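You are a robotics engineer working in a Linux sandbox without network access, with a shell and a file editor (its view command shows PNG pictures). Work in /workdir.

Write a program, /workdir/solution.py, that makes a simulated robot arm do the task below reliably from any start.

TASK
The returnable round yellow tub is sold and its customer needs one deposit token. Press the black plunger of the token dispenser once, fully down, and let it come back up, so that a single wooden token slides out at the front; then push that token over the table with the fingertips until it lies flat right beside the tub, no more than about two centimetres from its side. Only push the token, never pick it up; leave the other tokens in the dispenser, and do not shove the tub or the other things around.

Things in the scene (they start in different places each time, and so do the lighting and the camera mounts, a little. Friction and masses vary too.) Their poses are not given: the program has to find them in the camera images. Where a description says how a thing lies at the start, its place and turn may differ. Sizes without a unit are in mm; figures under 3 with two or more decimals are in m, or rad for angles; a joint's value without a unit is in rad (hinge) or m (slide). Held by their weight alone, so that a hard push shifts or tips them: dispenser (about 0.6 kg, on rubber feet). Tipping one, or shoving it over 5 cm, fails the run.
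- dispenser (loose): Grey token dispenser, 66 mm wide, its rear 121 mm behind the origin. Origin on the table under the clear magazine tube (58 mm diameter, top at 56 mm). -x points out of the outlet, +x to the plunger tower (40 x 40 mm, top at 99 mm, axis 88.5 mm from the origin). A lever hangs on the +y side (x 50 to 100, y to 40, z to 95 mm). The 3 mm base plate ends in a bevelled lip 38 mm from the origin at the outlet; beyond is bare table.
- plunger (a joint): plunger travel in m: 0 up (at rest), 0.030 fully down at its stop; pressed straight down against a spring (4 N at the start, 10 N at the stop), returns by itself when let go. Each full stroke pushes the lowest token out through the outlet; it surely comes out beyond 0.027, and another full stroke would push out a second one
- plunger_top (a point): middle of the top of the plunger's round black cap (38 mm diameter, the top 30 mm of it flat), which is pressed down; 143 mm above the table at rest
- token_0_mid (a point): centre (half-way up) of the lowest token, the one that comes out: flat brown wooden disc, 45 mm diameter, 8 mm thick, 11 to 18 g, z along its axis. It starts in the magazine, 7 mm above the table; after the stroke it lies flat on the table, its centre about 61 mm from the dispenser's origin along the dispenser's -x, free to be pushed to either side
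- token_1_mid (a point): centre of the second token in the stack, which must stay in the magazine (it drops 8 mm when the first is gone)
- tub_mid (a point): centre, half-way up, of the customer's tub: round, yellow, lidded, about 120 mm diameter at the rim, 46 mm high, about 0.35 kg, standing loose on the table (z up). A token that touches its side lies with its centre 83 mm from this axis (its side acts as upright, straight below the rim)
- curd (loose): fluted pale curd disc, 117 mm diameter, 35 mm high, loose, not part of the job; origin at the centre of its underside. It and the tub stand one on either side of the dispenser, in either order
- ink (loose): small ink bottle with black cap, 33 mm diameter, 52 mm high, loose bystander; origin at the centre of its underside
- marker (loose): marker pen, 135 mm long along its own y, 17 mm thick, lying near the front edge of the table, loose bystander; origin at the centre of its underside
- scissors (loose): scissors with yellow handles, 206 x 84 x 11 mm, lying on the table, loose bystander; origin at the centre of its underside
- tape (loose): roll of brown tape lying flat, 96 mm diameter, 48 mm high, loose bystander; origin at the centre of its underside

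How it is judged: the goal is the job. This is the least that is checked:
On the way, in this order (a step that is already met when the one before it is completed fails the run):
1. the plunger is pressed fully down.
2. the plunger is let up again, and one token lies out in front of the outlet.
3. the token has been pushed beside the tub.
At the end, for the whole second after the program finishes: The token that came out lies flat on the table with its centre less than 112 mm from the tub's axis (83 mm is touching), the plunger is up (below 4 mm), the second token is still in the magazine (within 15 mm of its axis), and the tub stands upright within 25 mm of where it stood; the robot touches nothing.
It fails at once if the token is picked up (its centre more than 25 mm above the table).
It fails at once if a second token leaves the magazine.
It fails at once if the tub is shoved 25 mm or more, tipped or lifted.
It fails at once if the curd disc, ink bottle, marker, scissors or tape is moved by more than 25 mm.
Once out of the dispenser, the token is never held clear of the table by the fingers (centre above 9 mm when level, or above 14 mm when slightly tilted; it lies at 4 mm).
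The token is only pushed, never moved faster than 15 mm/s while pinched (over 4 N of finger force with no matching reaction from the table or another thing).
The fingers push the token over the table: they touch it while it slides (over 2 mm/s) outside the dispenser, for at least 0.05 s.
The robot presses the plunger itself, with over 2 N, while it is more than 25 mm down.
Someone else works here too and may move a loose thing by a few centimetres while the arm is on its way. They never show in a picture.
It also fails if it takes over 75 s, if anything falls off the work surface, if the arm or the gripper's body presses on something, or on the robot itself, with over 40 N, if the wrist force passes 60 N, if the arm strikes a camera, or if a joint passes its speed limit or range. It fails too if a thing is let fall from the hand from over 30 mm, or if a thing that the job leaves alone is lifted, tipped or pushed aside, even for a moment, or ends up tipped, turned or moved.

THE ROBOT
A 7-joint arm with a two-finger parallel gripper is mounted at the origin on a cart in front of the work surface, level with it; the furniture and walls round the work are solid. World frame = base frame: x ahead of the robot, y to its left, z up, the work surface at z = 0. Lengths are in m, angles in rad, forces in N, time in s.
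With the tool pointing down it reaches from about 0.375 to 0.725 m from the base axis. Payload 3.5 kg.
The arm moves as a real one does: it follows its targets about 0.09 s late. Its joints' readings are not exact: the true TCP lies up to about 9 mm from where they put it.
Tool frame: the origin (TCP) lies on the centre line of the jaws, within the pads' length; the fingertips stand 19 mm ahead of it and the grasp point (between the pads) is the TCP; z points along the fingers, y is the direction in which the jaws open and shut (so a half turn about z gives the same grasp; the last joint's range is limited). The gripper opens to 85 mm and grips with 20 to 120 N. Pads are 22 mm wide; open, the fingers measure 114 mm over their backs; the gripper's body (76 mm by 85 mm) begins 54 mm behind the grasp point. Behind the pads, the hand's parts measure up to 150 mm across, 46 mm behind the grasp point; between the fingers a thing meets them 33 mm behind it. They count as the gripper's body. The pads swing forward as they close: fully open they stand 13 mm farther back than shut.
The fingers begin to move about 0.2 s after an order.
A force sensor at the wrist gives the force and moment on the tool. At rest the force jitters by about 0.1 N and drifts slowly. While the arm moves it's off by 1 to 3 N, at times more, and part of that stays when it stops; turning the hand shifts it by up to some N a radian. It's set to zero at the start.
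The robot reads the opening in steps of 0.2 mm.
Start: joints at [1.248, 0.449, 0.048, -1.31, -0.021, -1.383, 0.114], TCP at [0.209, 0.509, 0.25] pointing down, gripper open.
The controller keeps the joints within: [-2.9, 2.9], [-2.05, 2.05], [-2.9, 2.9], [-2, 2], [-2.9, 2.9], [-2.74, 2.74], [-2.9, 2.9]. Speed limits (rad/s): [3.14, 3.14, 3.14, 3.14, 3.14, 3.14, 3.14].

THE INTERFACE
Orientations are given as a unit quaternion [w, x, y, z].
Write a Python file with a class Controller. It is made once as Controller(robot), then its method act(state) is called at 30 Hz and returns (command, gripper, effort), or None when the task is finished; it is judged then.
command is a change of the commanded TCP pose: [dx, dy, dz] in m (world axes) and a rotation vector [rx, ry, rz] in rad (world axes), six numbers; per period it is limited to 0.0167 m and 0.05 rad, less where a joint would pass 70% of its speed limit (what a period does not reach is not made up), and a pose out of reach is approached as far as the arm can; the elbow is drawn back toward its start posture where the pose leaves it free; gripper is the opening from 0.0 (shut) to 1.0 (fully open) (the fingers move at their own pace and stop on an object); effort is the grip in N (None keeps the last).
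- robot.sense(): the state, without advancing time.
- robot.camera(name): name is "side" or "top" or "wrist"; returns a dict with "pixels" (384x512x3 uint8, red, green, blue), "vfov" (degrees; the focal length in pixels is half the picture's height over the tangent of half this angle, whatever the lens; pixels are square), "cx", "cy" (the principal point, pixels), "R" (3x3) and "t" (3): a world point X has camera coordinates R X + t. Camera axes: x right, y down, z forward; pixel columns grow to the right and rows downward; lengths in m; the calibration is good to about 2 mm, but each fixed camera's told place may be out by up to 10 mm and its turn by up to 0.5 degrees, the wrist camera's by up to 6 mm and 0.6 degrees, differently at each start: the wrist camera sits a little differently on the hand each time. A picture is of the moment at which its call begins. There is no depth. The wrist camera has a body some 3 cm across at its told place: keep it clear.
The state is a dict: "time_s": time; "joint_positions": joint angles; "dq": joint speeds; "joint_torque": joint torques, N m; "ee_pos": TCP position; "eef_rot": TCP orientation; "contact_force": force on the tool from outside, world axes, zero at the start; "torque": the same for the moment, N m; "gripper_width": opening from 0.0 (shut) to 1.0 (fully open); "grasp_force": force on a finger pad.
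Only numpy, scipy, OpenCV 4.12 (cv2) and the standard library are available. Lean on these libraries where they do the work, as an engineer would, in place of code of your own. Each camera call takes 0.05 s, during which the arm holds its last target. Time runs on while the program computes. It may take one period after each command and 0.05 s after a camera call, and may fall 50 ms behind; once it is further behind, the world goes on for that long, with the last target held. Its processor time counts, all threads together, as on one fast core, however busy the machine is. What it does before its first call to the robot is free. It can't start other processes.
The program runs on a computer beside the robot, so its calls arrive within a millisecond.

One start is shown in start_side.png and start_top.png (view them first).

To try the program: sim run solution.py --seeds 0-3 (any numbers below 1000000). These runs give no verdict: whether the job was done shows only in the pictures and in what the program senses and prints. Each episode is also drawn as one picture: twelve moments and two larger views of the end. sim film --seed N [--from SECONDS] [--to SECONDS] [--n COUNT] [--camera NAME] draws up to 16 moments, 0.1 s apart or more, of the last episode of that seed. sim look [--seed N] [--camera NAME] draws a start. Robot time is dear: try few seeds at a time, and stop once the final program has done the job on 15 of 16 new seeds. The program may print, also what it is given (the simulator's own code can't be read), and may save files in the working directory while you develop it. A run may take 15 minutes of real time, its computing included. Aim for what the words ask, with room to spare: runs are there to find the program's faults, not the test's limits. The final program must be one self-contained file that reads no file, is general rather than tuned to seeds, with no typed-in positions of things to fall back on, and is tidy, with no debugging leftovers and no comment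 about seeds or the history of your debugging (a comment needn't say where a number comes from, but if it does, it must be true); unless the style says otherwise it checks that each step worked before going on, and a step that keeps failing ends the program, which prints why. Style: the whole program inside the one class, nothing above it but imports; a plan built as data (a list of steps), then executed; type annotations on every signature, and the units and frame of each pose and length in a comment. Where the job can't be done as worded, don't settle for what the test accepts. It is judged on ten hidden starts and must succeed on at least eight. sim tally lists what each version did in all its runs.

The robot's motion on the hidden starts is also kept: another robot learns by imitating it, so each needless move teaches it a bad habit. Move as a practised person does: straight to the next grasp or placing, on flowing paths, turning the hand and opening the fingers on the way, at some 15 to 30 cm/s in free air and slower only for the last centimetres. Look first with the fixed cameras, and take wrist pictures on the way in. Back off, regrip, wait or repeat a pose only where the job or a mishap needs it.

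View /workdir/start_side.png

View /workdir/start_top.png

```bash
cd /workdir; ls -la; sim --help; sim run --help; sim look --help; sim film --help; python3 -V; nproc
```

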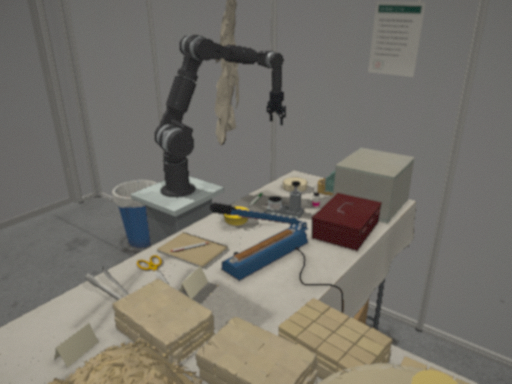

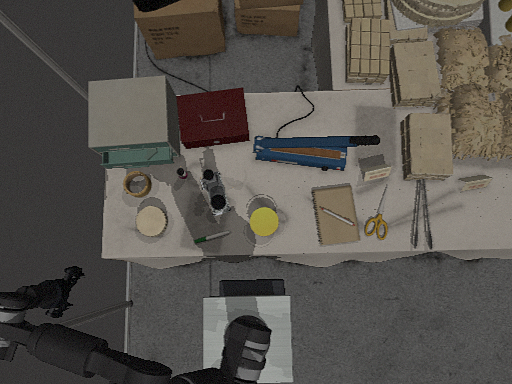

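```text
total 632
drwxr-xr-x  3 agent agent   4096 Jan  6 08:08 .
drwxr-xr-x 23 root  root    4096 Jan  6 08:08 ..
drwxr-xr-x  2 agent agent   4096 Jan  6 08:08 pics
-rw-r--r--  1 agent agent 270913 Jan  1  1970 start_side.png
-rw-r--r--  1 agent agent 360314 Jan  1  1970 start_top.png
usage: sim [-h] {run,look,film,tally} ...

positional arguments:
  {run,look,film,tally}

options:
  -h, --help            show this help message and exit
usage: sim run [-h] [--seeds SEEDS] [--film] program

positional arguments:
  program

options:
  -h, --help     show this help message and exit
  --seeds SEEDS
  --film
usage: sim look [-h] [--seed SEED] [--camera CAMERA]

options:
  -h, --help       show this help message and exit
  --seed SEED
  --camera CAMERA
usage: sim film [-h] [--seed SEED] [--from START] [--to STOP] [--n N]
                [--camera CAMERA]

options:
  -h, --help       show this help message and exit
  --seed SEED
  --from START
  --to STOP
  --n N
  --camera CAMERA
Python 3.13.15
4
```

```bash
cd /workdir; mkdir -p d; cat > probe.py <<'E'
import numpy as np, cv2, pickle, glob
class Controller:
    def __init__(s, robot):
        s.r=robot
    def act(s, st):
        n=len(glob.glob('d/p*.pkl'))
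        d={c:s.r.camera(c) for c in ('top','side','wrist')}
        d['st']=st
        pickle.dump(d,open(f'd/p{n}.pkl','wb'))
        if n==0:
            print(st)
            for c in ('top','side','wrist'): print(c,{k:v for k,v in d[c].items() if k!='pixels'})
        return None
E
time sim run probe.py --seeds 0-7; ls d pics; sim tally
```

```text
seed 0: ran (1.45 s)
  peaks (forces smoothed over 0.04 s; joint_speed as a share of its limit): {'wrist_N': 0.01, 'joint_speed': 0.0}
  printed:
    {'time_s': 0.0, 'joint_positions': array([ 1.24691809,  0.44894091,  0.05050569, -1.30997488, -0.02113533,
           -1.38124576,  0.11431101]), 'dq': array([-0.00111727, -0.00078761, -0.00075848,  0.00022589,  0.00033213,
            0.00179726,  0.00026676]), 'joint_torque': array([-6.29457377e-02, -4.04391783e+01, -2.03351940e+00,  1.76566763e+01,
           -1.54203948e+00,  2.13525571e-03,  6.42919544e-02]), 'ee_pos': array([0.20830439, 0.50984685, 0.2501181 ]), 'eef_rot': array([-1.07729691e-03,  8.30370158e-01,  5.57210998e-01,  3.79867061e-04]), 'contact_force': array([0., 0., 0.]), 'torque': array([-0.0014155 , -0.0009156 , -0.00212914]), 'grasp_force': 0.0, 'gripper_width': 1.0008899297423888}
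    top {'vfov': 53.50968762386175, 'cx': 255.81199291054224, 'cy': 194.45373589406114, 'R': array([[-2.20127180e-04, -9.99998363e-01,  1.79594902e-03],
           [-9.88599385e-01, -5.27981108e-05, -1.50569763e-01],
           [ 1.50569611e-01, -1.80861860e-03, -9.88597755e-01]]), 't': array([-0.04212049,  0.51818541,  1.34687636])}
    side {'vfov': 48.571062104909984, 'cx': 252.78367889968936, 'cy': 198.1095756024233, 'R': array([[ 0.79014064,  0.61261584, -0.01948352],
           [ 0.24247241, -0.34161506, -0.90802328],
           [-0.56292531,  0.71274188, -0.41846638]]), 't': array([-0.33610056, -0.03306598,  2.02400574])}
    wrist {'vfov': 59.47446195980602, 'cx': 256.92392215302897, 'cy': 187.11836631010766, 'R': array([[ 9.25014848e-01, -3.79930185e-01, -7.65171063e-04],
           [-3.66294209e-01, -8.92346497e-01,  2.63716291e-01],
           [-1.00876577e-01, -2.43661207e-01, -9.64599986e-01]]), 't': array([0.01777692, 0.49762396, 0.52339509])}
seed 1: ran (1.45 s)
  peaks (forces smoothed over 0.04 s; joint_speed as a share of its limit): {'wrist_N': 0.01, 'joint_speed': 0.0}
  printed:
    {'time_s': 0.0, 'joint_positions': array([ 1.24692325,  0.44894564,  0.0504985 , -1.30998001, -0.02113388,
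           -1.38123211,  0.11430081]), 'dq': array([-0.00095046, -0.00036397,  0.00141789,  0.00121273,  0.00047532,
            0.00093138,  0.00059357]), 'joint_torque': array([-5.40371849e-02, -4.03728902e+01, -2.00165230e+00,  1.77355848e+01,
           -1.48299088e+00,  2.75945279e-02,  6.32540611e-02]), 'ee_pos': array([0.20830505, 0.5098484 , 0.25011389]), 'eef_rot': array([-1.07792761e-03,  8.30367731e-01,  5.57214612e-01,  3.81722318e-04]), 'contact_force': array([0., 0., 0.]), 'torque': array([ 0.00210105, -0.00480711,  0.00142223]), 'grasp_force': 0.0, 'gripper_width': 1.0008899297423888}
    top {'vfov': 53.50968762386175, 'cx': 255.81199291054224, 'cy': 194.45373589406114, 'R': array([[-0.01902214, -0.99981781,  0.00158087],
           [-0.99177461,  0.01866889, -0.12662776],
           [ 0.12657517, -0.0039766 , -0.99194905]]), 't': array([-0.04525673,  0.48023454,  1.35195991])}
    side {'vfov': 48.571062104909984, 'cx': 252.78367889968936, 'cy': 198.1095756024233, 'R': array([[ 0.78165769,  0.62358786, -0.0122245 ],
           [ 0.26734521, -0.35269222, -0.8967356 ],
           [-0.56350492,  0.69767212, -0.44239781]]), 't': array([-0.33269884, -0.07306064,  2.04266758])}
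    wrist {'vfov': 59.47446195980602, 'cx': 256.92392215302897, 'cy': 187.11836631010766, 'R': array([[ 9.25014848e-01, -3.79930185e-01, -7.65171063e-04],
           [-3.66294209e-01, -8.92346497e-01,  2.63716291e-01],
           [-1.00876577e-01, -2.43661207e-01, -9.64599986e-01]]), 't': array([0.01777836, 0.49762549, 0.52338972])}
seed 2: ran (1.45 s)
  peaks (forces smoothed over 0.04 s; joint_speed as a share of its limit): {'wrist_N': 0.01, 'joint_speed': 0.0}
  printed:
    {'time_s': 0.0, 'joint_positions': array([ 1.24693019,  0.44894582,  0.05050181, -1.30997536, -0.02113949,
           -1.38122797,  0.11430424]), 'dq': array([ 7.34559209e-04,  9.11720591e-05,  8.69870853e-04, -6.05743246e-04,
            3.34503428e-04,  3.49322281e-04,  2.40950389e-04]), 'joint_torque': array([-6.41416003e-02, -4.04337351e+01, -2.10072510e+00,  1.76559532e+01,
           -1.52387915e+00,  6.63413429e-03, -7.40909950e-03]), 'ee_pos': array([0.20830252, 0.50985312, 0.25011565]), 'eef_rot': array([-1.07919152e-03,  8.30365654e-01,  5.57217702e-01,  3.86347884e-04]), 'contact_force': array([0., 0., 0.]), 'torque': array([ 0.00052914,  0.00276057, -0.00150351]), 'grasp_force': 0.0, 'gripper_width': 1.0008899297423888}
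    top {'vfov': 53.50968762386175, 'cx': 255.81199291054224, 'cy': 194.45373589406114, 'R': array([[-0.02978332, -0.99952251, -0.00822814],
           [-0.98846374,  0.03067477, -0.14831889],
           [ 0.14850047,  0.00371579, -0.98890536]]), 't': array([-0.03767897,  0.505354  ,  1.37591768])}
    side {'vfov': 48.571062104909984, 'cx': 252.78367889968936, 'cy': 198.1095756024233, 'R': array([[ 0.7938813 ,  0.60798683, -0.01022238],
           [ 0.25032243, -0.34208772, -0.90571224],
           [-0.55415807,  0.71646912, -0.42376979]]), 't': array([-0.37463485, -0.03427687,  2.04063085])}
    wrist {'vfov': 59.47446195980602, 'cx': 256.92392215302897, 'cy': 187.11836631010766, 'R': array([[ 9.25014848e-01, -3.79930185e-01, -7.65171063e-04],
           [-3.66294209e-01, -8.92346497e-01,  2.63716291e-01],
           [-1.00876577e-01, -2.43661207e-01, -9.64599986e-01]]), 't': array([0.01778286, 0.49763358, 0.52338381])}
seed 3: ran (1.45 s)
  peaks (forces smoothed over 0.04 s; joint_speed as a share of its limit): {'wrist_N': 0.01, 'joint_speed': 0.0}
  printed:
    {'time_s': 0.0, 'joint_positions': array([ 1.24692519,  0.44894489,  0.05049666, -1.30997594, -0.02112693,
           -1.38123483,  0.11430587]), 'dq': array([ 1.39113349e-04,  3.16308903e-04, -3.88643995e-05, -3.40145150e-04,
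           -2.18158218e-04, -6.28585769e-04,  9.21902892e-05]), 'joint_torque': array([ 3.15809339e-03, -4.04054278e+01, -2.06611682e+00,  1.75954154e+01,
           -1.52560252e+00,  4.51094074e-02,  7.70886698e-02]), 'ee_pos': array([0.20830308, 0.50984948, 0.25011549]), 'eef_rot': array([-1.08087050e-03,  8.30369447e-01,  5.57212050e-01,  3.80567261e-04]), 'contact_force': array([0., 0., 0.]), 'torque': array([-0.00139834, -0.00194395, -0.00297263]), 'grasp_force': 0.0, 'gripper_width': 1.0008899297423888}
    top {'vfov': 53.50968762386175, 'cx': 255.81199291054224, 'cy': 194.45373589406114, 'R': array([[-1.22514536e-02, -9.99922679e-01, -2.13028854e-03],
           [-9.90940562e-01,  1.24262961e-02, -1.33725050e-01],
           [ 1.33741182e-01,  4.72663073e-04, -9.91016182e-01]]), 't': array([-0.05161882,  0.49793301,  1.37524778])}
    side {'vfov': 48.571062104909984, 'cx': 252.78367889968936, 'cy': 198.1095756024233, 'R': array([[ 0.79187527,  0.6103097 ,  0.02134532],
           [ 0.28459795, -0.33788851, -0.89712617],
           [-0.54031247,  0.71648686, -0.44125845]]), 't': array([-0.3753048 , -0.0810503 ,  2.02144456])}
    wrist {'vfov': 59.47446195980602, 'cx': 256.92392215302897, 'cy': 187.11836631010766, 'R': array([[ 9.25014848e-01, -3.79930185e-01, -7.65171063e-04],
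           [-3.66294209e-01, -8.92346497e-01,  2.63716291e-01],
           [-1.00876577e-01, -2.43661207e-01, -9.64599986e-01]]), 't': array([0.01777879, 0.49762738, 0.52339261])}
seed 4: ran (1.45 s)
  peaks (forces smoothed over 0.04 s; joint_speed as a share of its limit): {'wrist_N': 0.01, 'joint_speed': 0.0}
seed 5: ran (1.45 s)
  peaks (forces smoothed over 0.04 s; joint_speed as a share of its limit): {'wrist_N': 0.01, 'joint_speed': 0.0}
seed 6: ran (1.45 s)
  peaks (forces smoothed over 0.04 s; joint_speed as a share of its limit): {'wrist_N': 0.01, 'joint_speed': 0.0}
seed 7: ran (1.45 s)
  peaks (forces smoothed over 0.04 s; joint_speed as a share of its limit): {'wrist_N': 0.01, 'joint_speed': 0.0}
8 run
d:
p0.pkl
p1.pkl

pics:
version 1, probe.py: 8 runs, on seeds 0-7; peak wrist force 0 N, highest fall 0 mm, largest shift of a thing to be left alone 0 mm
The program as it stands hasn't run.

real	0m17.858s
user	0m0.023s
sys	0m0.012s
```

```bash
cd /workdir; rm d/*; cat > probe.py <<'E'
import numpy as np, cv2, pickle
class Controller:
    def __init__(s, robot):
        s.r=robot
    def act(s, st):
        d={c:s.r.camera(c) for c in ('top','side','wrist')}
        d['st']=st
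        n='%06d'%(abs(d['top']['t'][1])*1e6)
        print(n)
        pickle.dump(d,open(f'd/p{n}.pkl','wb'))
        return None
E
sim run probe.py --seeds 0-15 | grep -E '^seed|^    [0-9]' | paste - - | tee d/map.txt; sim look --seed 0; sim look --seed 0 --camera wrist; ls pics
```

```text
seed 0: ran (1.45 s)	    518185
seed 1: ran (1.45 s)	    480234
seed 2: ran (1.45 s)	    505353
seed 3: ran (1.45 s)	    497933
seed 4: ran (1.45 s)	    518529
seed 5: ran (1.45 s)	    507441
seed 6: ran (1.45 s)	    491414
seed 7: ran (1.45 s)	    494809
seed 8: ran (1.45 s)	    511707
seed 9: ran (1.45 s)	    511788
seed 10: ran (1.45 s)	    501027
seed 11: ran (1.45 s)	    511339
seed 12: ran (1.45 s)	    504021
seed 13: ran (1.45 s)	    496380
seed 14: ran (1.45 s)	    518400
seed 15: ran (1.45 s)	    503412
picture: /workdir/pics/look_1.png
picture: /workdir/pics/look_2.png
look_1.png
look_2.png
```

```bash
cd /workdir; cat > lib.py <<'E'
import numpy as np, cv2, pickle
def load():
    out={}
    for l in open('d/map.txt'):
        p=l.split(); out[int(p[1][:-1])]=pickle.load(open(f'd/p{p[-1]}.pkl','rb'))
    return out
def proj(c,X):
    f=192/np.tan(np.radians(c['vfov'])/2)
    Y=np.asarray(X)@c['R'].T+c['t']
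    return np.stack([c['cx']+f*Y[...,0]/Y[...,2],c['cy']+f*Y[...,1]/Y[...,2]],-1)
def ortho(c,z,x0=0.25,x1=0.8,y0=-0.3,y1=0.5,res=0.001):
    xs=np.arange(x1,x0,-res); ys=np.arange(y1,y0,-res)
    X,Y=np.meshgrid(xs,ys,indexing='ij')
    uv=proj(c,np.stack([X,Y,X*0+z],-1)).astype(np.float32)
    return cv2.remap(c['pixels'],uv[...,0],uv[...,1],cv2.INTER_CUBIC)[...,::-1].copy()
E
python3 -c "
from lib import *
D=load()
for k in range(2):
  ims=[ortho(D[s]['top'],0.03,res=0.00125) for s in range(8*k,8*k+8)]+[np.zeros((440,640,3),np.uint8)]
  ims=[cv2.resize(i,(640,440)) for i in ims]
  cv2.imwrite(f'pics/o{k}.png',np.vstack([np.hstack(ims[i:i+3]) for i in (0,3,6)]))
ims=[cv2.resize(D[s]['side']['pixels'][150:260,200:360,::-1],None,fx=4,fy=4,interpolation=cv2.INTER_CUBIC) for s in range(9)]
cv2.imwrite('pics/s.png',np.vstack([np.hstack(ims[i:i+3]) for i in (0,3,6)]))
for c in ('top','side','wrist'): print(-D[0][c]['R'].T@D[0][c]['t'])
from scipy.spatial.transform import Rotation as Ro
q=D[0]['st']['eef_rot'];R=Ro.from_quat(q[[1,2,3,0]]).as_matrix();c=D[0]['wrist']
print(R);print(R.T@(-c['R'].T@c['t']-D[0]['st']['ee_pos']));print(c['R']@R)
"
```

View /workdir/pics/o0.png

View /workdir/pics/o1.png

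View /workdir/pics/s.png

View /workdir/pics/look_2.png

```text
[ 0.30946986 -0.03965707  1.40961765]
[ 1.41294835 -1.24798897  0.81040525]
[0.21863116 0.57833807 0.37364896]
[[ 3.79031519e-01  9.25383587e-01 -5.69702831e-04]
 [ 9.25381950e-01 -3.79029487e-01  2.21244262e-03]
 [ 1.83142391e-03 -1.36577820e-03 -9.99997390e-01]]
[ 0.06752095 -0.01657268 -0.12338488]
[[-9.72154289e-04  9.99999346e-01 -6.02388245e-04]
 [-9.64115415e-01 -1.09719240e-03 -2.65481190e-01]
 [-2.65481677e-01  3.22683116e-04  9.64115851e-01]]
```

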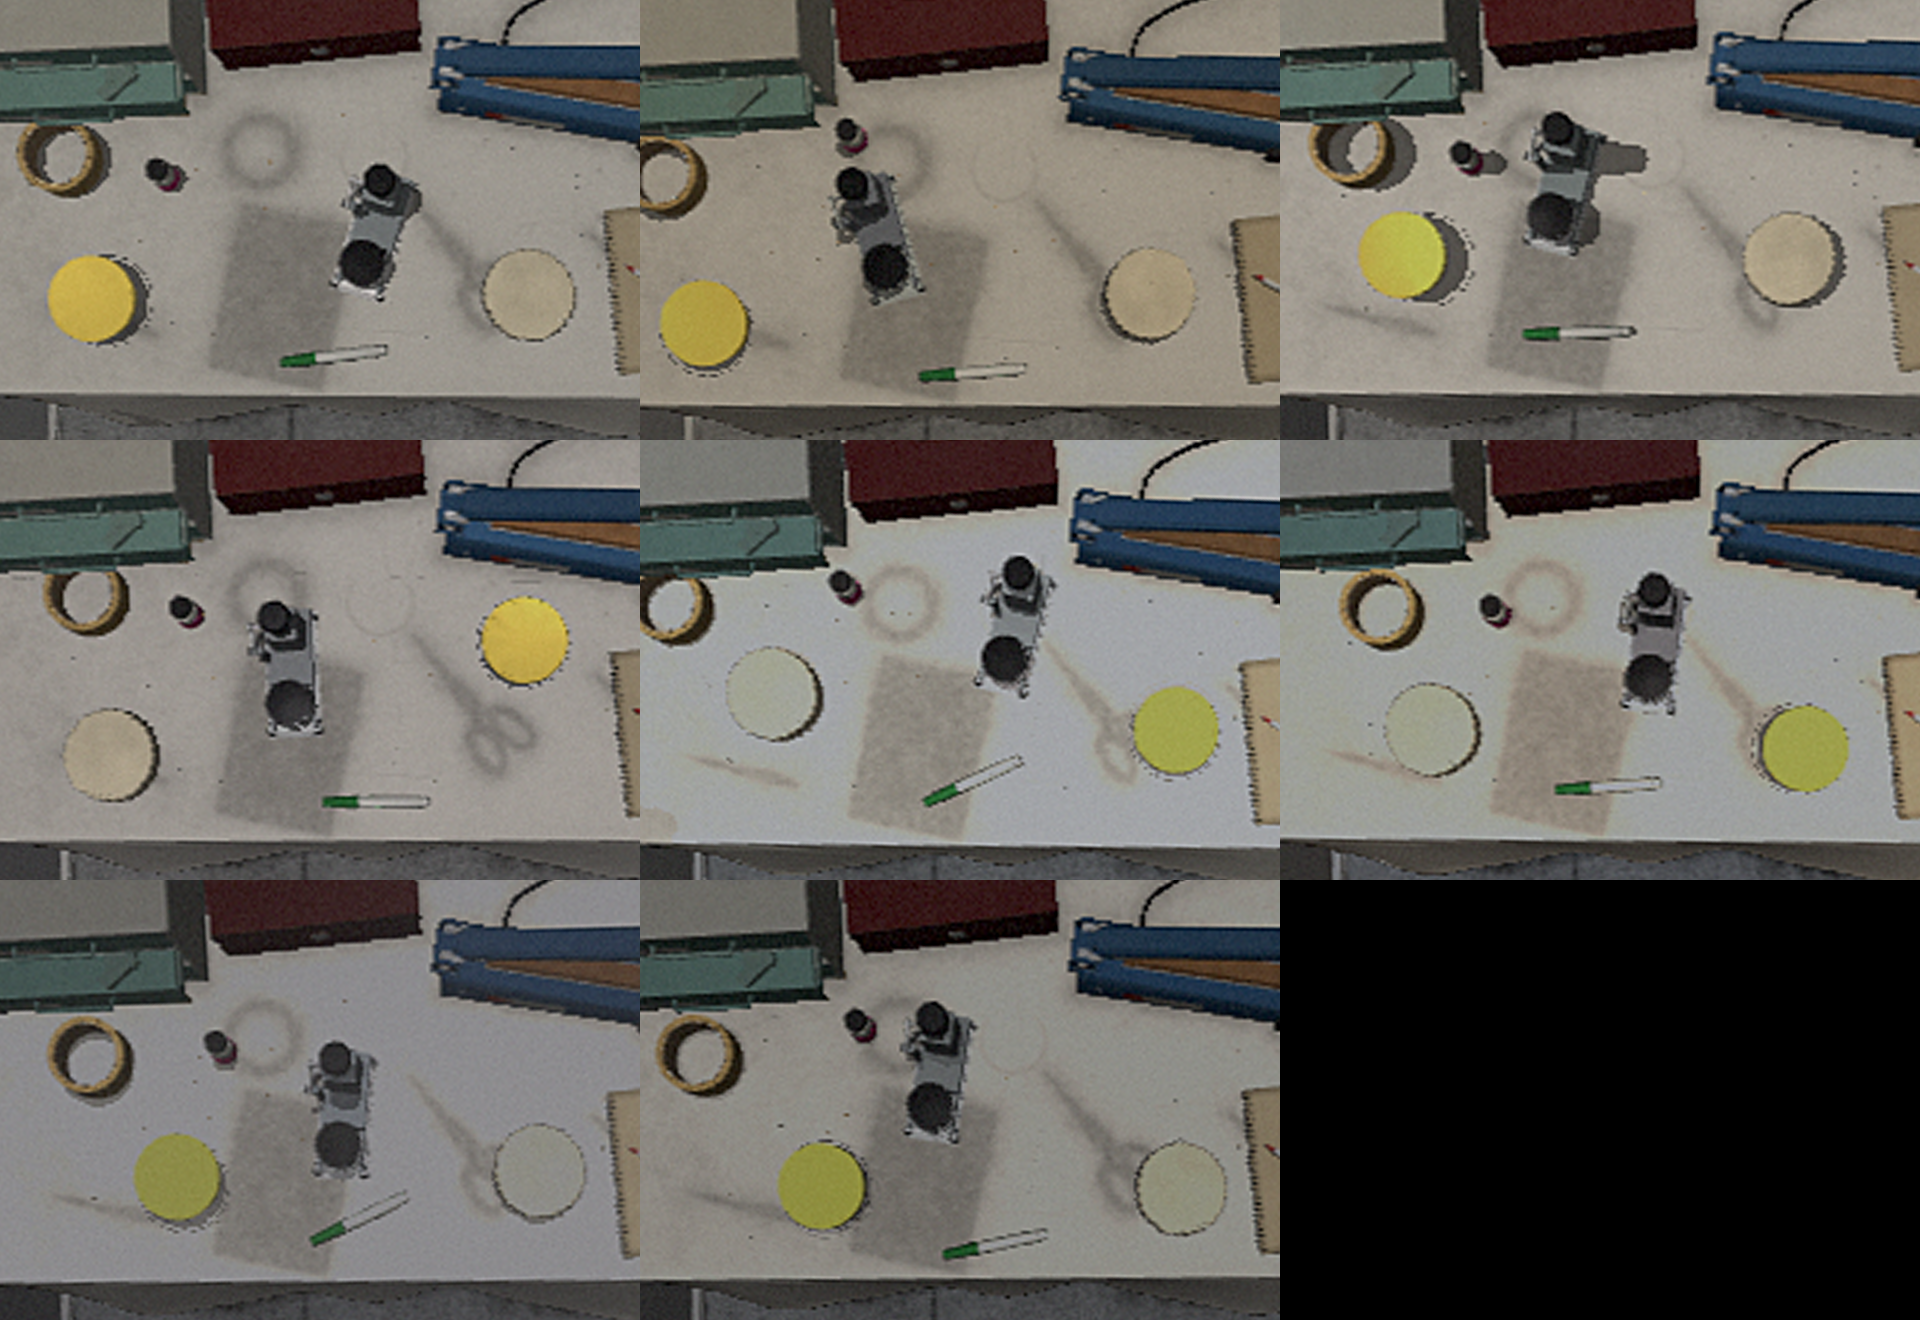

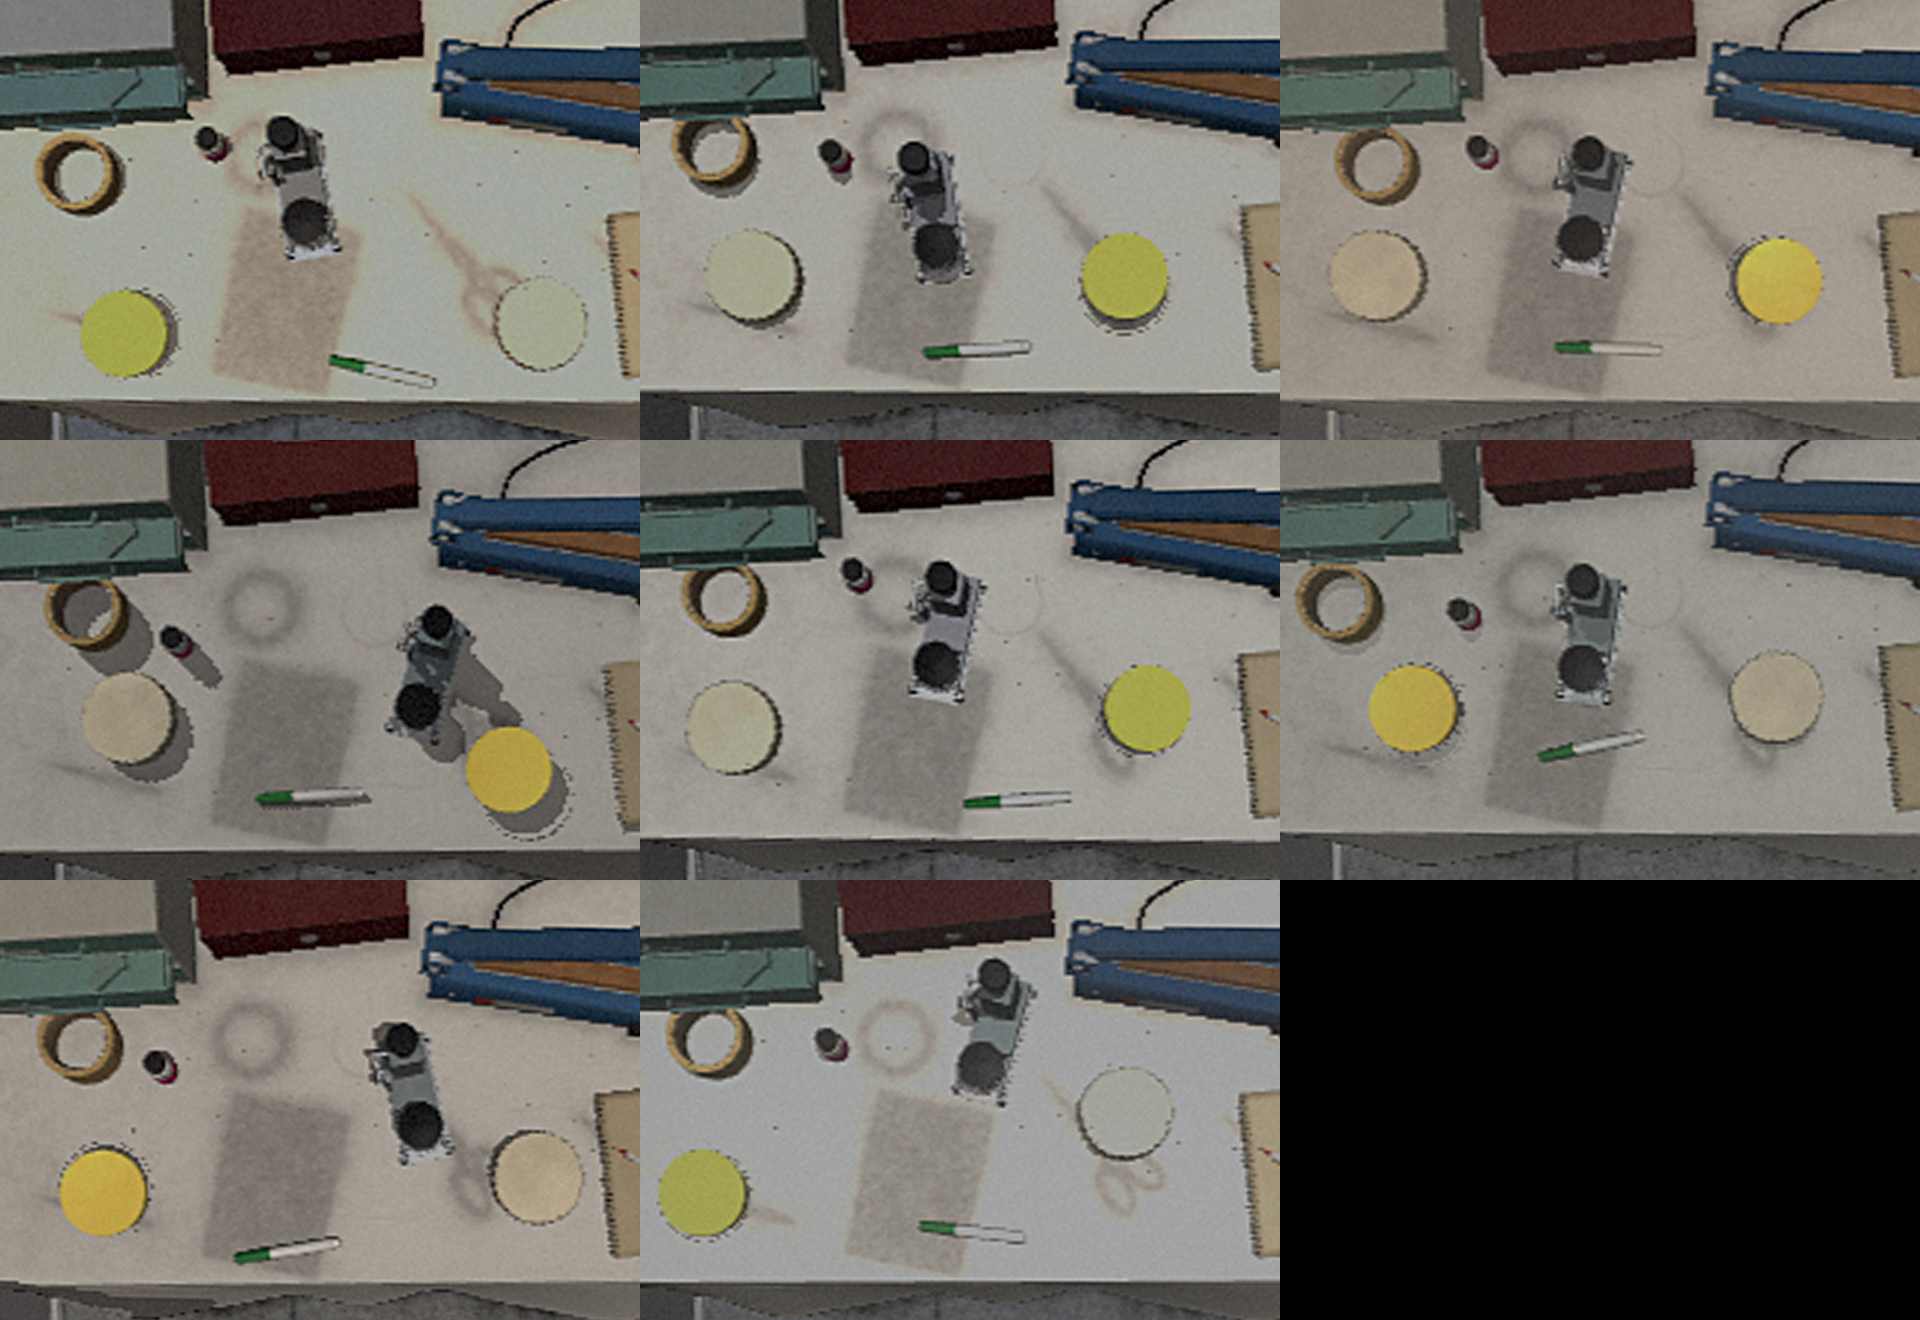

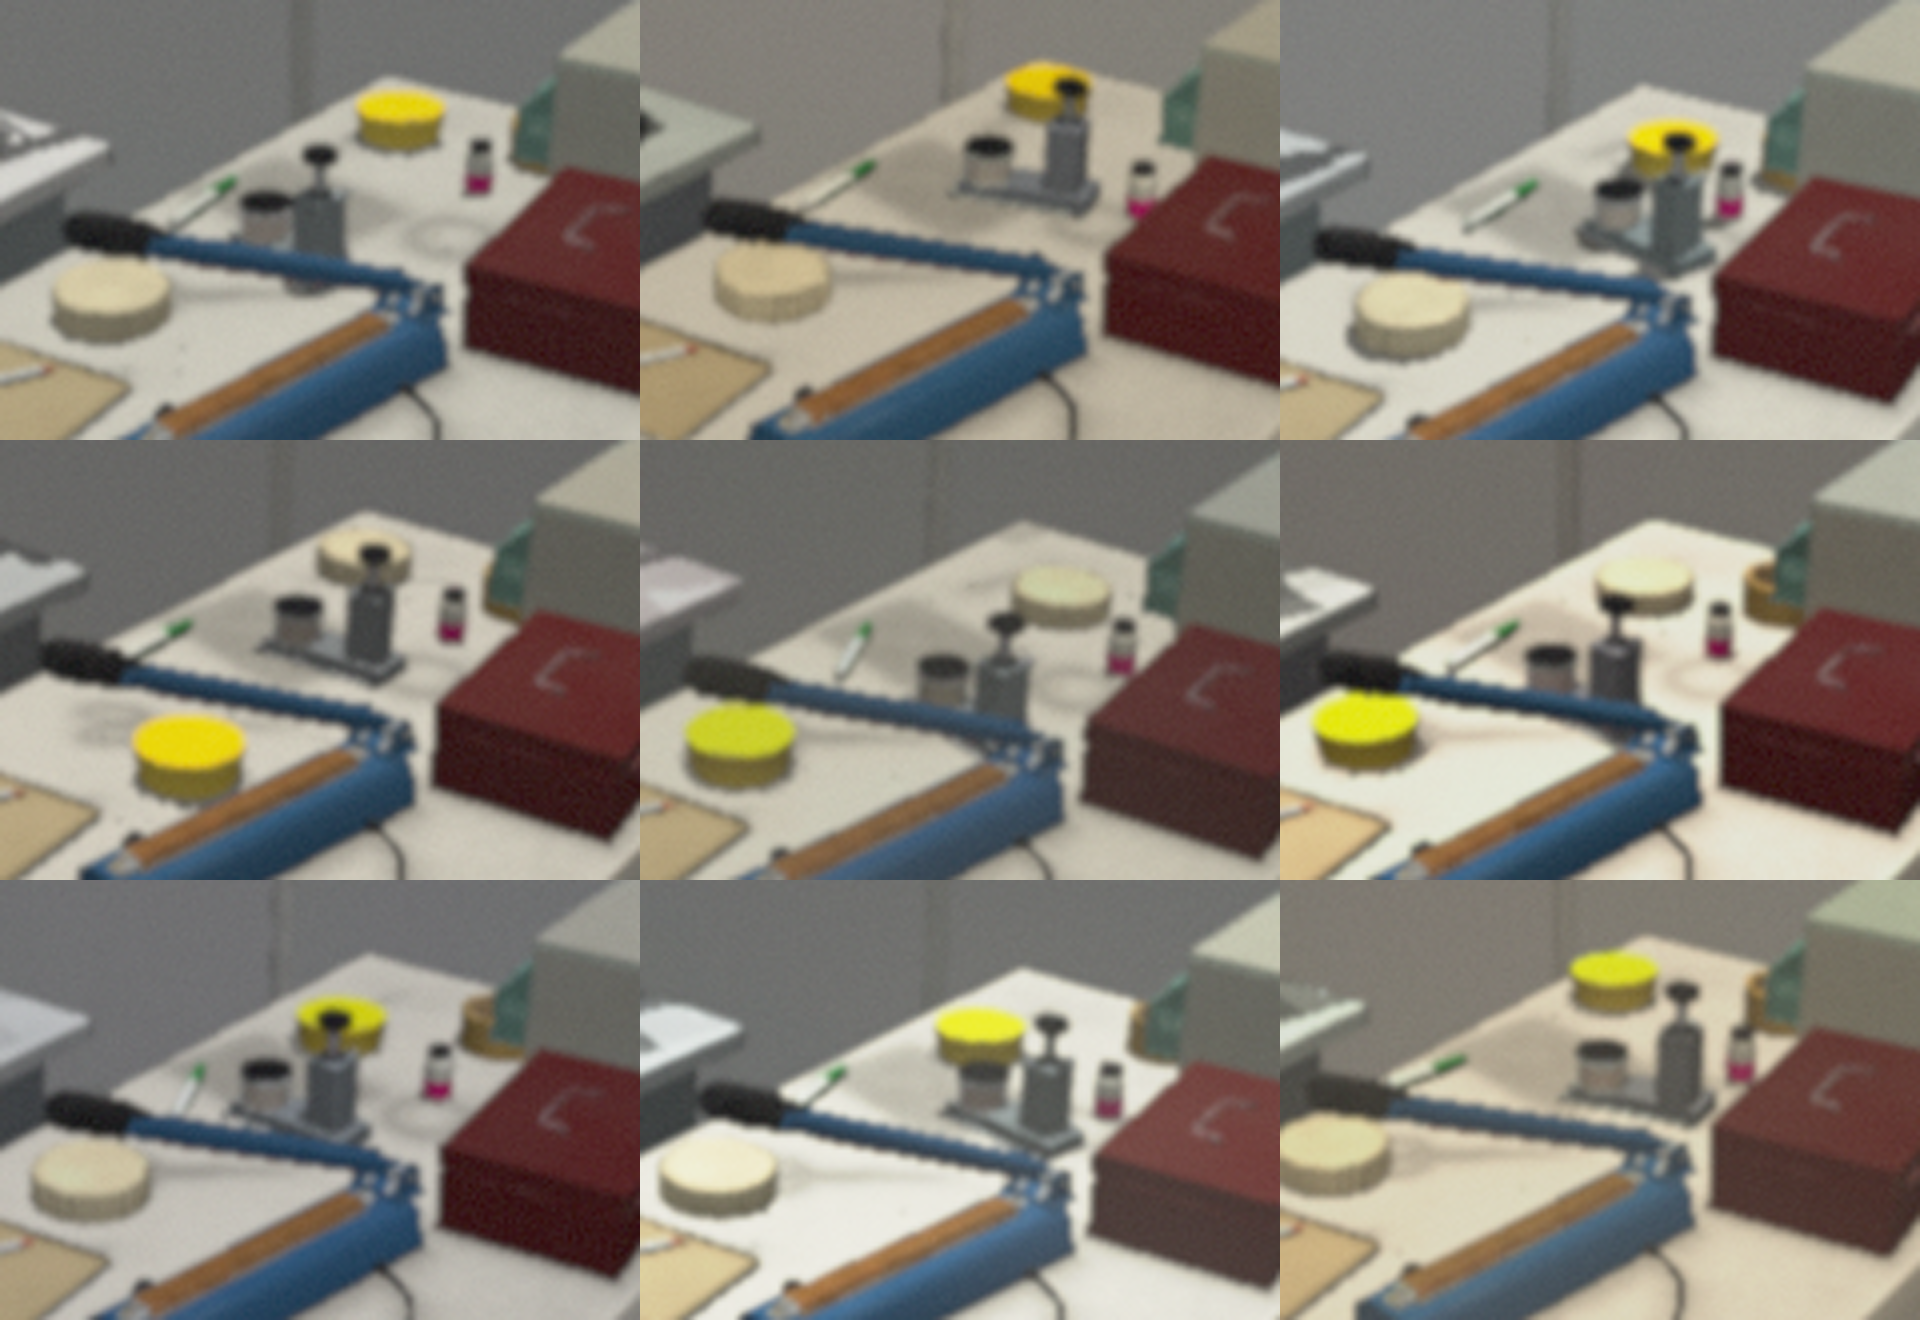

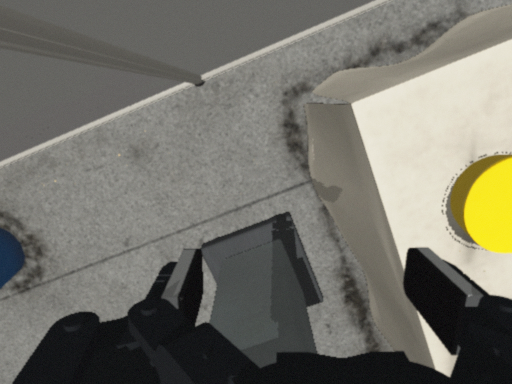

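```bash
cd /workdir; cat > top.py <<'E'
from lib import *
import time
RES=0.002
def grid(c,z):
    xs=np.arange(0.30,0.76,RES); ys=np.arange(-0.40,0.52,RES)
    X,Y=np.meshgrid(xs,ys,indexing='ij')
    uv=proj(c,np.stack([X,Y,X*0+z],-1)).astype(np.float32)
    return cv2.remap(c['pixels'],uv[...,0],uv[...,1],cv2.INTER_LINEAR).astype(np.float32),np.stack([X,Y],-1)
def disc(img,r):
    n=int(r/RES)+5
    d=np.hypot(*np.mgrid[-n:n+1,-n:n+1])*RES
    a=(d<r-0.002).astype(np.float32); b=((d>r+0.001)&(d<r+0.008)).astype(np.float32)
    return cv2.filter2D(img,-1,a/a.sum()),cv2.filter2D(img,-1,b/b.sum())
def find(c):
    sc=[]
    for z,r in ((0.056,0.029),(0.143,0.019)):
        im,P=grid(c,z); g=np.log(im.max(-1)+10)
        a,b=disc(g,r); sc.append(b-a)
    best=[]
    for yaw in np.radians(np.arange(-180,180,3)):
        M=np.float32([[1,0,-0.0885*np.sin(yaw)/RES],[0,1,-0.0885*np.cos(yaw)/RES]])
        s=cv2.warpAffine(sc[1],M,sc[1].shape[::-1]); s=np.minimum(s,sc[0])+0.5*(s+sc[0])
        i=np.unravel_index(s.argmax(),s.shape); best.append((s[i],yaw,*P[i]))
    best=np.array(best); b=best[best[:,0].argmax()]
    other=best[np.hypot(*(best[:,2:]-b[2:]).T)>0.02]
    im,P=grid(c,0.046); y=(np.minimum(im[...,0],im[...,1])-im[...,2])/(im.max(-1)+10)
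    a,bb=disc(y,0.055); s=a-bb; i=np.unravel_index(s.argmax(),s.shape)
    return b,other[:,0].max(),P[i],s[i]
if __name__=='__main__':
  for s,d in load().items():
    t=time.time(); b,o,tub,ts=find(d['top']); 
    e=np.array([np.cos(b[1]),np.sin(b[1])]); tok=b[2:]-0.061*e; r=tub-tok
    print(s,'%.2f %.2f yaw %4.0f'%(b[0],o,np.degrees(b[1])),b[2:].round(3),tub.round(3),'%.2f'%ts,'tub in disp',np.round([r@e,e[0]*r[1]-e[1]*r[0]],3),'%.3f'%(time.time()-t))
E
python3 top.py
```

```text
0 2.32 1.29 yaw  -18 [0.468 0.046] [0.426 0.38 ] 0.43 tub in disp [-0.082  0.305] 0.114
1 2.49 1.30 yaw   15 [0.464 0.19 ] [0.396 0.414] 0.40 tub in disp [0.053 0.234] 0.090
2 1.93 1.46 yaw  -15 [0.526 0.158] [0.48  0.342] 0.48 tub in disp [-0.031  0.166] 0.090
3 1.59 1.35 yaw    3 [0.468 0.134] [ 0.548 -0.154] 0.45 tub in disp [ 0.126 -0.292] 0.088
4 2.49 1.53 yaw  -15 [0.522 0.042] [ 0.436 -0.168] 0.49 tub in disp [ 0.032 -0.225] 0.096
5 2.11 1.38 yaw   -9 [0.5   0.038] [ 0.414 -0.156] 0.47 tub in disp [ 0.006 -0.205] 0.095
6 1.41 0.89 yaw   -3 [0.466 0.074] [0.428 0.276] 0.45 tub in disp [0.012 0.2  ] 0.095
7 2.00 1.43 yaw   -9 [0.512 0.134] [0.416 0.27 ] 0.48 tub in disp [-0.055  0.119] 0.090
8 1.99 1.55 yaw    9 [0.518 0.116] [0.382 0.34 ] 0.44 tub in disp [-0.038  0.243] 0.102
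9 1.84 1.54 yaw    9 [0.49  0.126] [ 0.454 -0.106] 0.47 tub in disp [-0.011 -0.224] 0.089
10 1.64 0.85 yaw  -12 [0.498 0.12 ] [ 0.448 -0.122] 0.40 tub in disp [ 0.062 -0.247] 0.102
11 2.54 1.21 yaw  -15 [ 0.464 -0.022] [ 0.388 -0.136] 0.43 tub in disp [ 0.017 -0.13 ] 0.098
12 2.37 1.49 yaw  -12 [0.514 0.126] [ 0.464 -0.134] 0.48 tub in disp [ 0.066 -0.265] 0.102
13 1.52 0.91 yaw   -9 [0.51 0.12] [0.462 0.33 ] 0.41 tub in disp [-0.019  0.2  ] 0.093
14 2.36 1.10 yaw   12 [ 0.488 -0.024] [0.408 0.366] 0.41 tub in disp [0.064 0.398] 0.097
15 1.33 1.05 yaw  -15 [0.564 0.07 ] [0.408 0.416] 0.44 tub in disp [-0.179  0.294] 0.100
```

```bash
cd /workdir; (sed -n '1,1p;8,11p' lib.py; sed -n '2,/^if __name/p' top.py | head -n -1; cat <<'E'
from scipy.spatial.transform import Rotation as Ro
def rot(yaw): return Ro.from_matrix([[np.cos(yaw),np.sin(yaw),0],[np.sin(yaw),-np.cos(yaw),0],[0,0,-1]])
class Controller:
    def __init__(s,robot):
        s.r=robot; s.g=s.run(); s.log=[]; s.pics=[]; s.ph=''
    def act(s,st):
        s.st=st; s.log.append((s.ph,st,getattr(s,'p',st['ee_pos']).copy()))
        c=next(s.g,None)
        if c is None: pickle.dump((s.log,s.pics),open('d/e%s.pkl'%s.n,'wb'))
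        return c
    def pic(s,name='wrist'):
        st=s.r.sense(); c=s.r.camera(name); s.pics.append((s.ph,name,st,c)); return c
    def go(s,p,yaw):
        d=p-s.p; R=rot(yaw); w=(R*s.R.inv()).as_rotvec(); s.p=p.copy(); s.R=R; s.yaw=yaw
        return np.r_[d,w],0.0,40
    def move(s,p,yaw,T,every=0):
        p0=s.p.copy(); y0=s.yaw; n=int(T*30)
        for i in range(1,n+1):
            u=i/n; u=u*u*(3-2*u)
            yield s.go(p0+(p-p0)*u,y0+(yaw-y0)*u)
            if every and i%every==0: s.pic()
    def hold(s,n):
        for i in range(n): yield s.go(s.p,s.yaw)
    def run(s):
        s.p=s.st['ee_pos'].copy(); s.R=Ro.from_quat(s.st['eef_rot'][[1,2,3,0]]); m=s.R.as_matrix(); s.yaw=np.arctan2(m[1,0],m[0,0])
        c=s.pic('top'); s.n='%06d'%(abs(c['t'][1])*1e6); s.pic()
        b,_,tub,_=find(c); e=np.array([np.cos(b[1]),np.sin(b[1])]); cap=b[2:]+0.0885*e
        s.ph='app'; yaw=b[1]+1.3
        yield from s.move(np.r_[cap,0.20],yaw,2.7,9)
        yield from s.hold(8); s.ph='hover'; s.pic(); s.pic('top')
        s.ph='press'; f0=s.st['contact_force'].copy()
        while s.st['contact_force'][2]-f0[2]<16 and s.p[2]>0.115:
            yield s.go(s.p-[0,0,0.001],yaw)
        s.ph='down'; yield from s.hold(8); s.pic()
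        s.ph='up'; yield from s.move(np.r_[cap,0.19],yaw,0.8); s.pic()
        tok=b[2:]-0.061*e; n=np.array([-e[1],e[0]]); n*=np.sign(n@(tub-tok))
        s.ph='over'; yield from s.move(np.r_[tok-0.05*n,0.12],b[1],1.6,8)
        s.ph='desc'; yield from s.move(np.r_[tok-0.05*n,0.04],b[1],1.0,8)
        yield from s.hold(5); s.ph='touch'; f0=s.st['contact_force'].copy()
        while s.st['contact_force'][2]-f0[2]<4 and s.p[2]>0.005:
            yield s.go(s.p-[0,0,0.0005],b[1])
        yield from s.hold(8); s.pic()
        s.ph='lift'; yield from s.move(np.r_[s.p[:2],s.st['ee_pos'][2]+0.003],b[1],0.3)
        s.ph='push'; d=np.linalg.norm(tub-tok)
        yield from s.move(s.p+np.r_[n*(d-0.09),0],b[1],2.5,15); s.pic(); s.pic('top')
        yield from s.move(s.p+np.r_[-n*0.01,0.06],b[1],0.7); s.pic()
E
) > exp.py; head -8 exp.py; sim run exp.py --seeds 4-6
```

```text
import numpy as np, cv2, pickle
    f=192/np.tan(np.radians(c['vfov'])/2)
    Y=np.asarray(X)@c['R'].T+c['t']
    return np.stack([c['cx']+f*Y[...,0]/Y[...,2],c['cy']+f*Y[...,1]/Y[...,2]],-1)
def ortho(c,z,x0=0.25,x1=0.8,y0=-0.3,y1=0.5,res=0.001):
import time
RES=0.002
def grid(c,z):
seed 4: stopped at 0.00 s: the program stopped with an error, or used up its computing time (0.0 s)
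  peaks (forces smoothed over 0.04 s; joint_speed as a share of its limit): {'wrist_N': 0.0, 'joint_speed': 0.0}
  printed:
    Traceback (most recent call last):
      File "/workdir/exp.py", line 2
        f=192/np.tan(np.radians(c['vfov'])/2)
    IndentationError: unexpected indent
seed 5: stopped at 0.00 s: the program stopped with an error, or used up its computing time (0.0 s)
  peaks (forces smoothed over 0.04 s; joint_speed as a share of its limit): {'wrist_N': 0.0, 'joint_speed': 0.0}
  printed:
    Traceback (most recent call last):
      File "/workdir/exp.py", line 2
        f=192/np.tan(np.radians(c['vfov'])/2)
    IndentationError: unexpected indent
seed 6: stopped at 0.00 s: the program stopped with an error, or used up its computing time (0.0 s)
  peaks (forces smoothed over 0.04 s; joint_speed as a share of its limit): {'wrist_N': 0.0, 'joint_speed': 0.0}
  printed:
    Traceback (most recent call last):
      File "/workdir/exp.py", line 2
        f=192/np.tan(np.radians(c['vfov'])/2)
    IndentationError: unexpected indent
3 run
```

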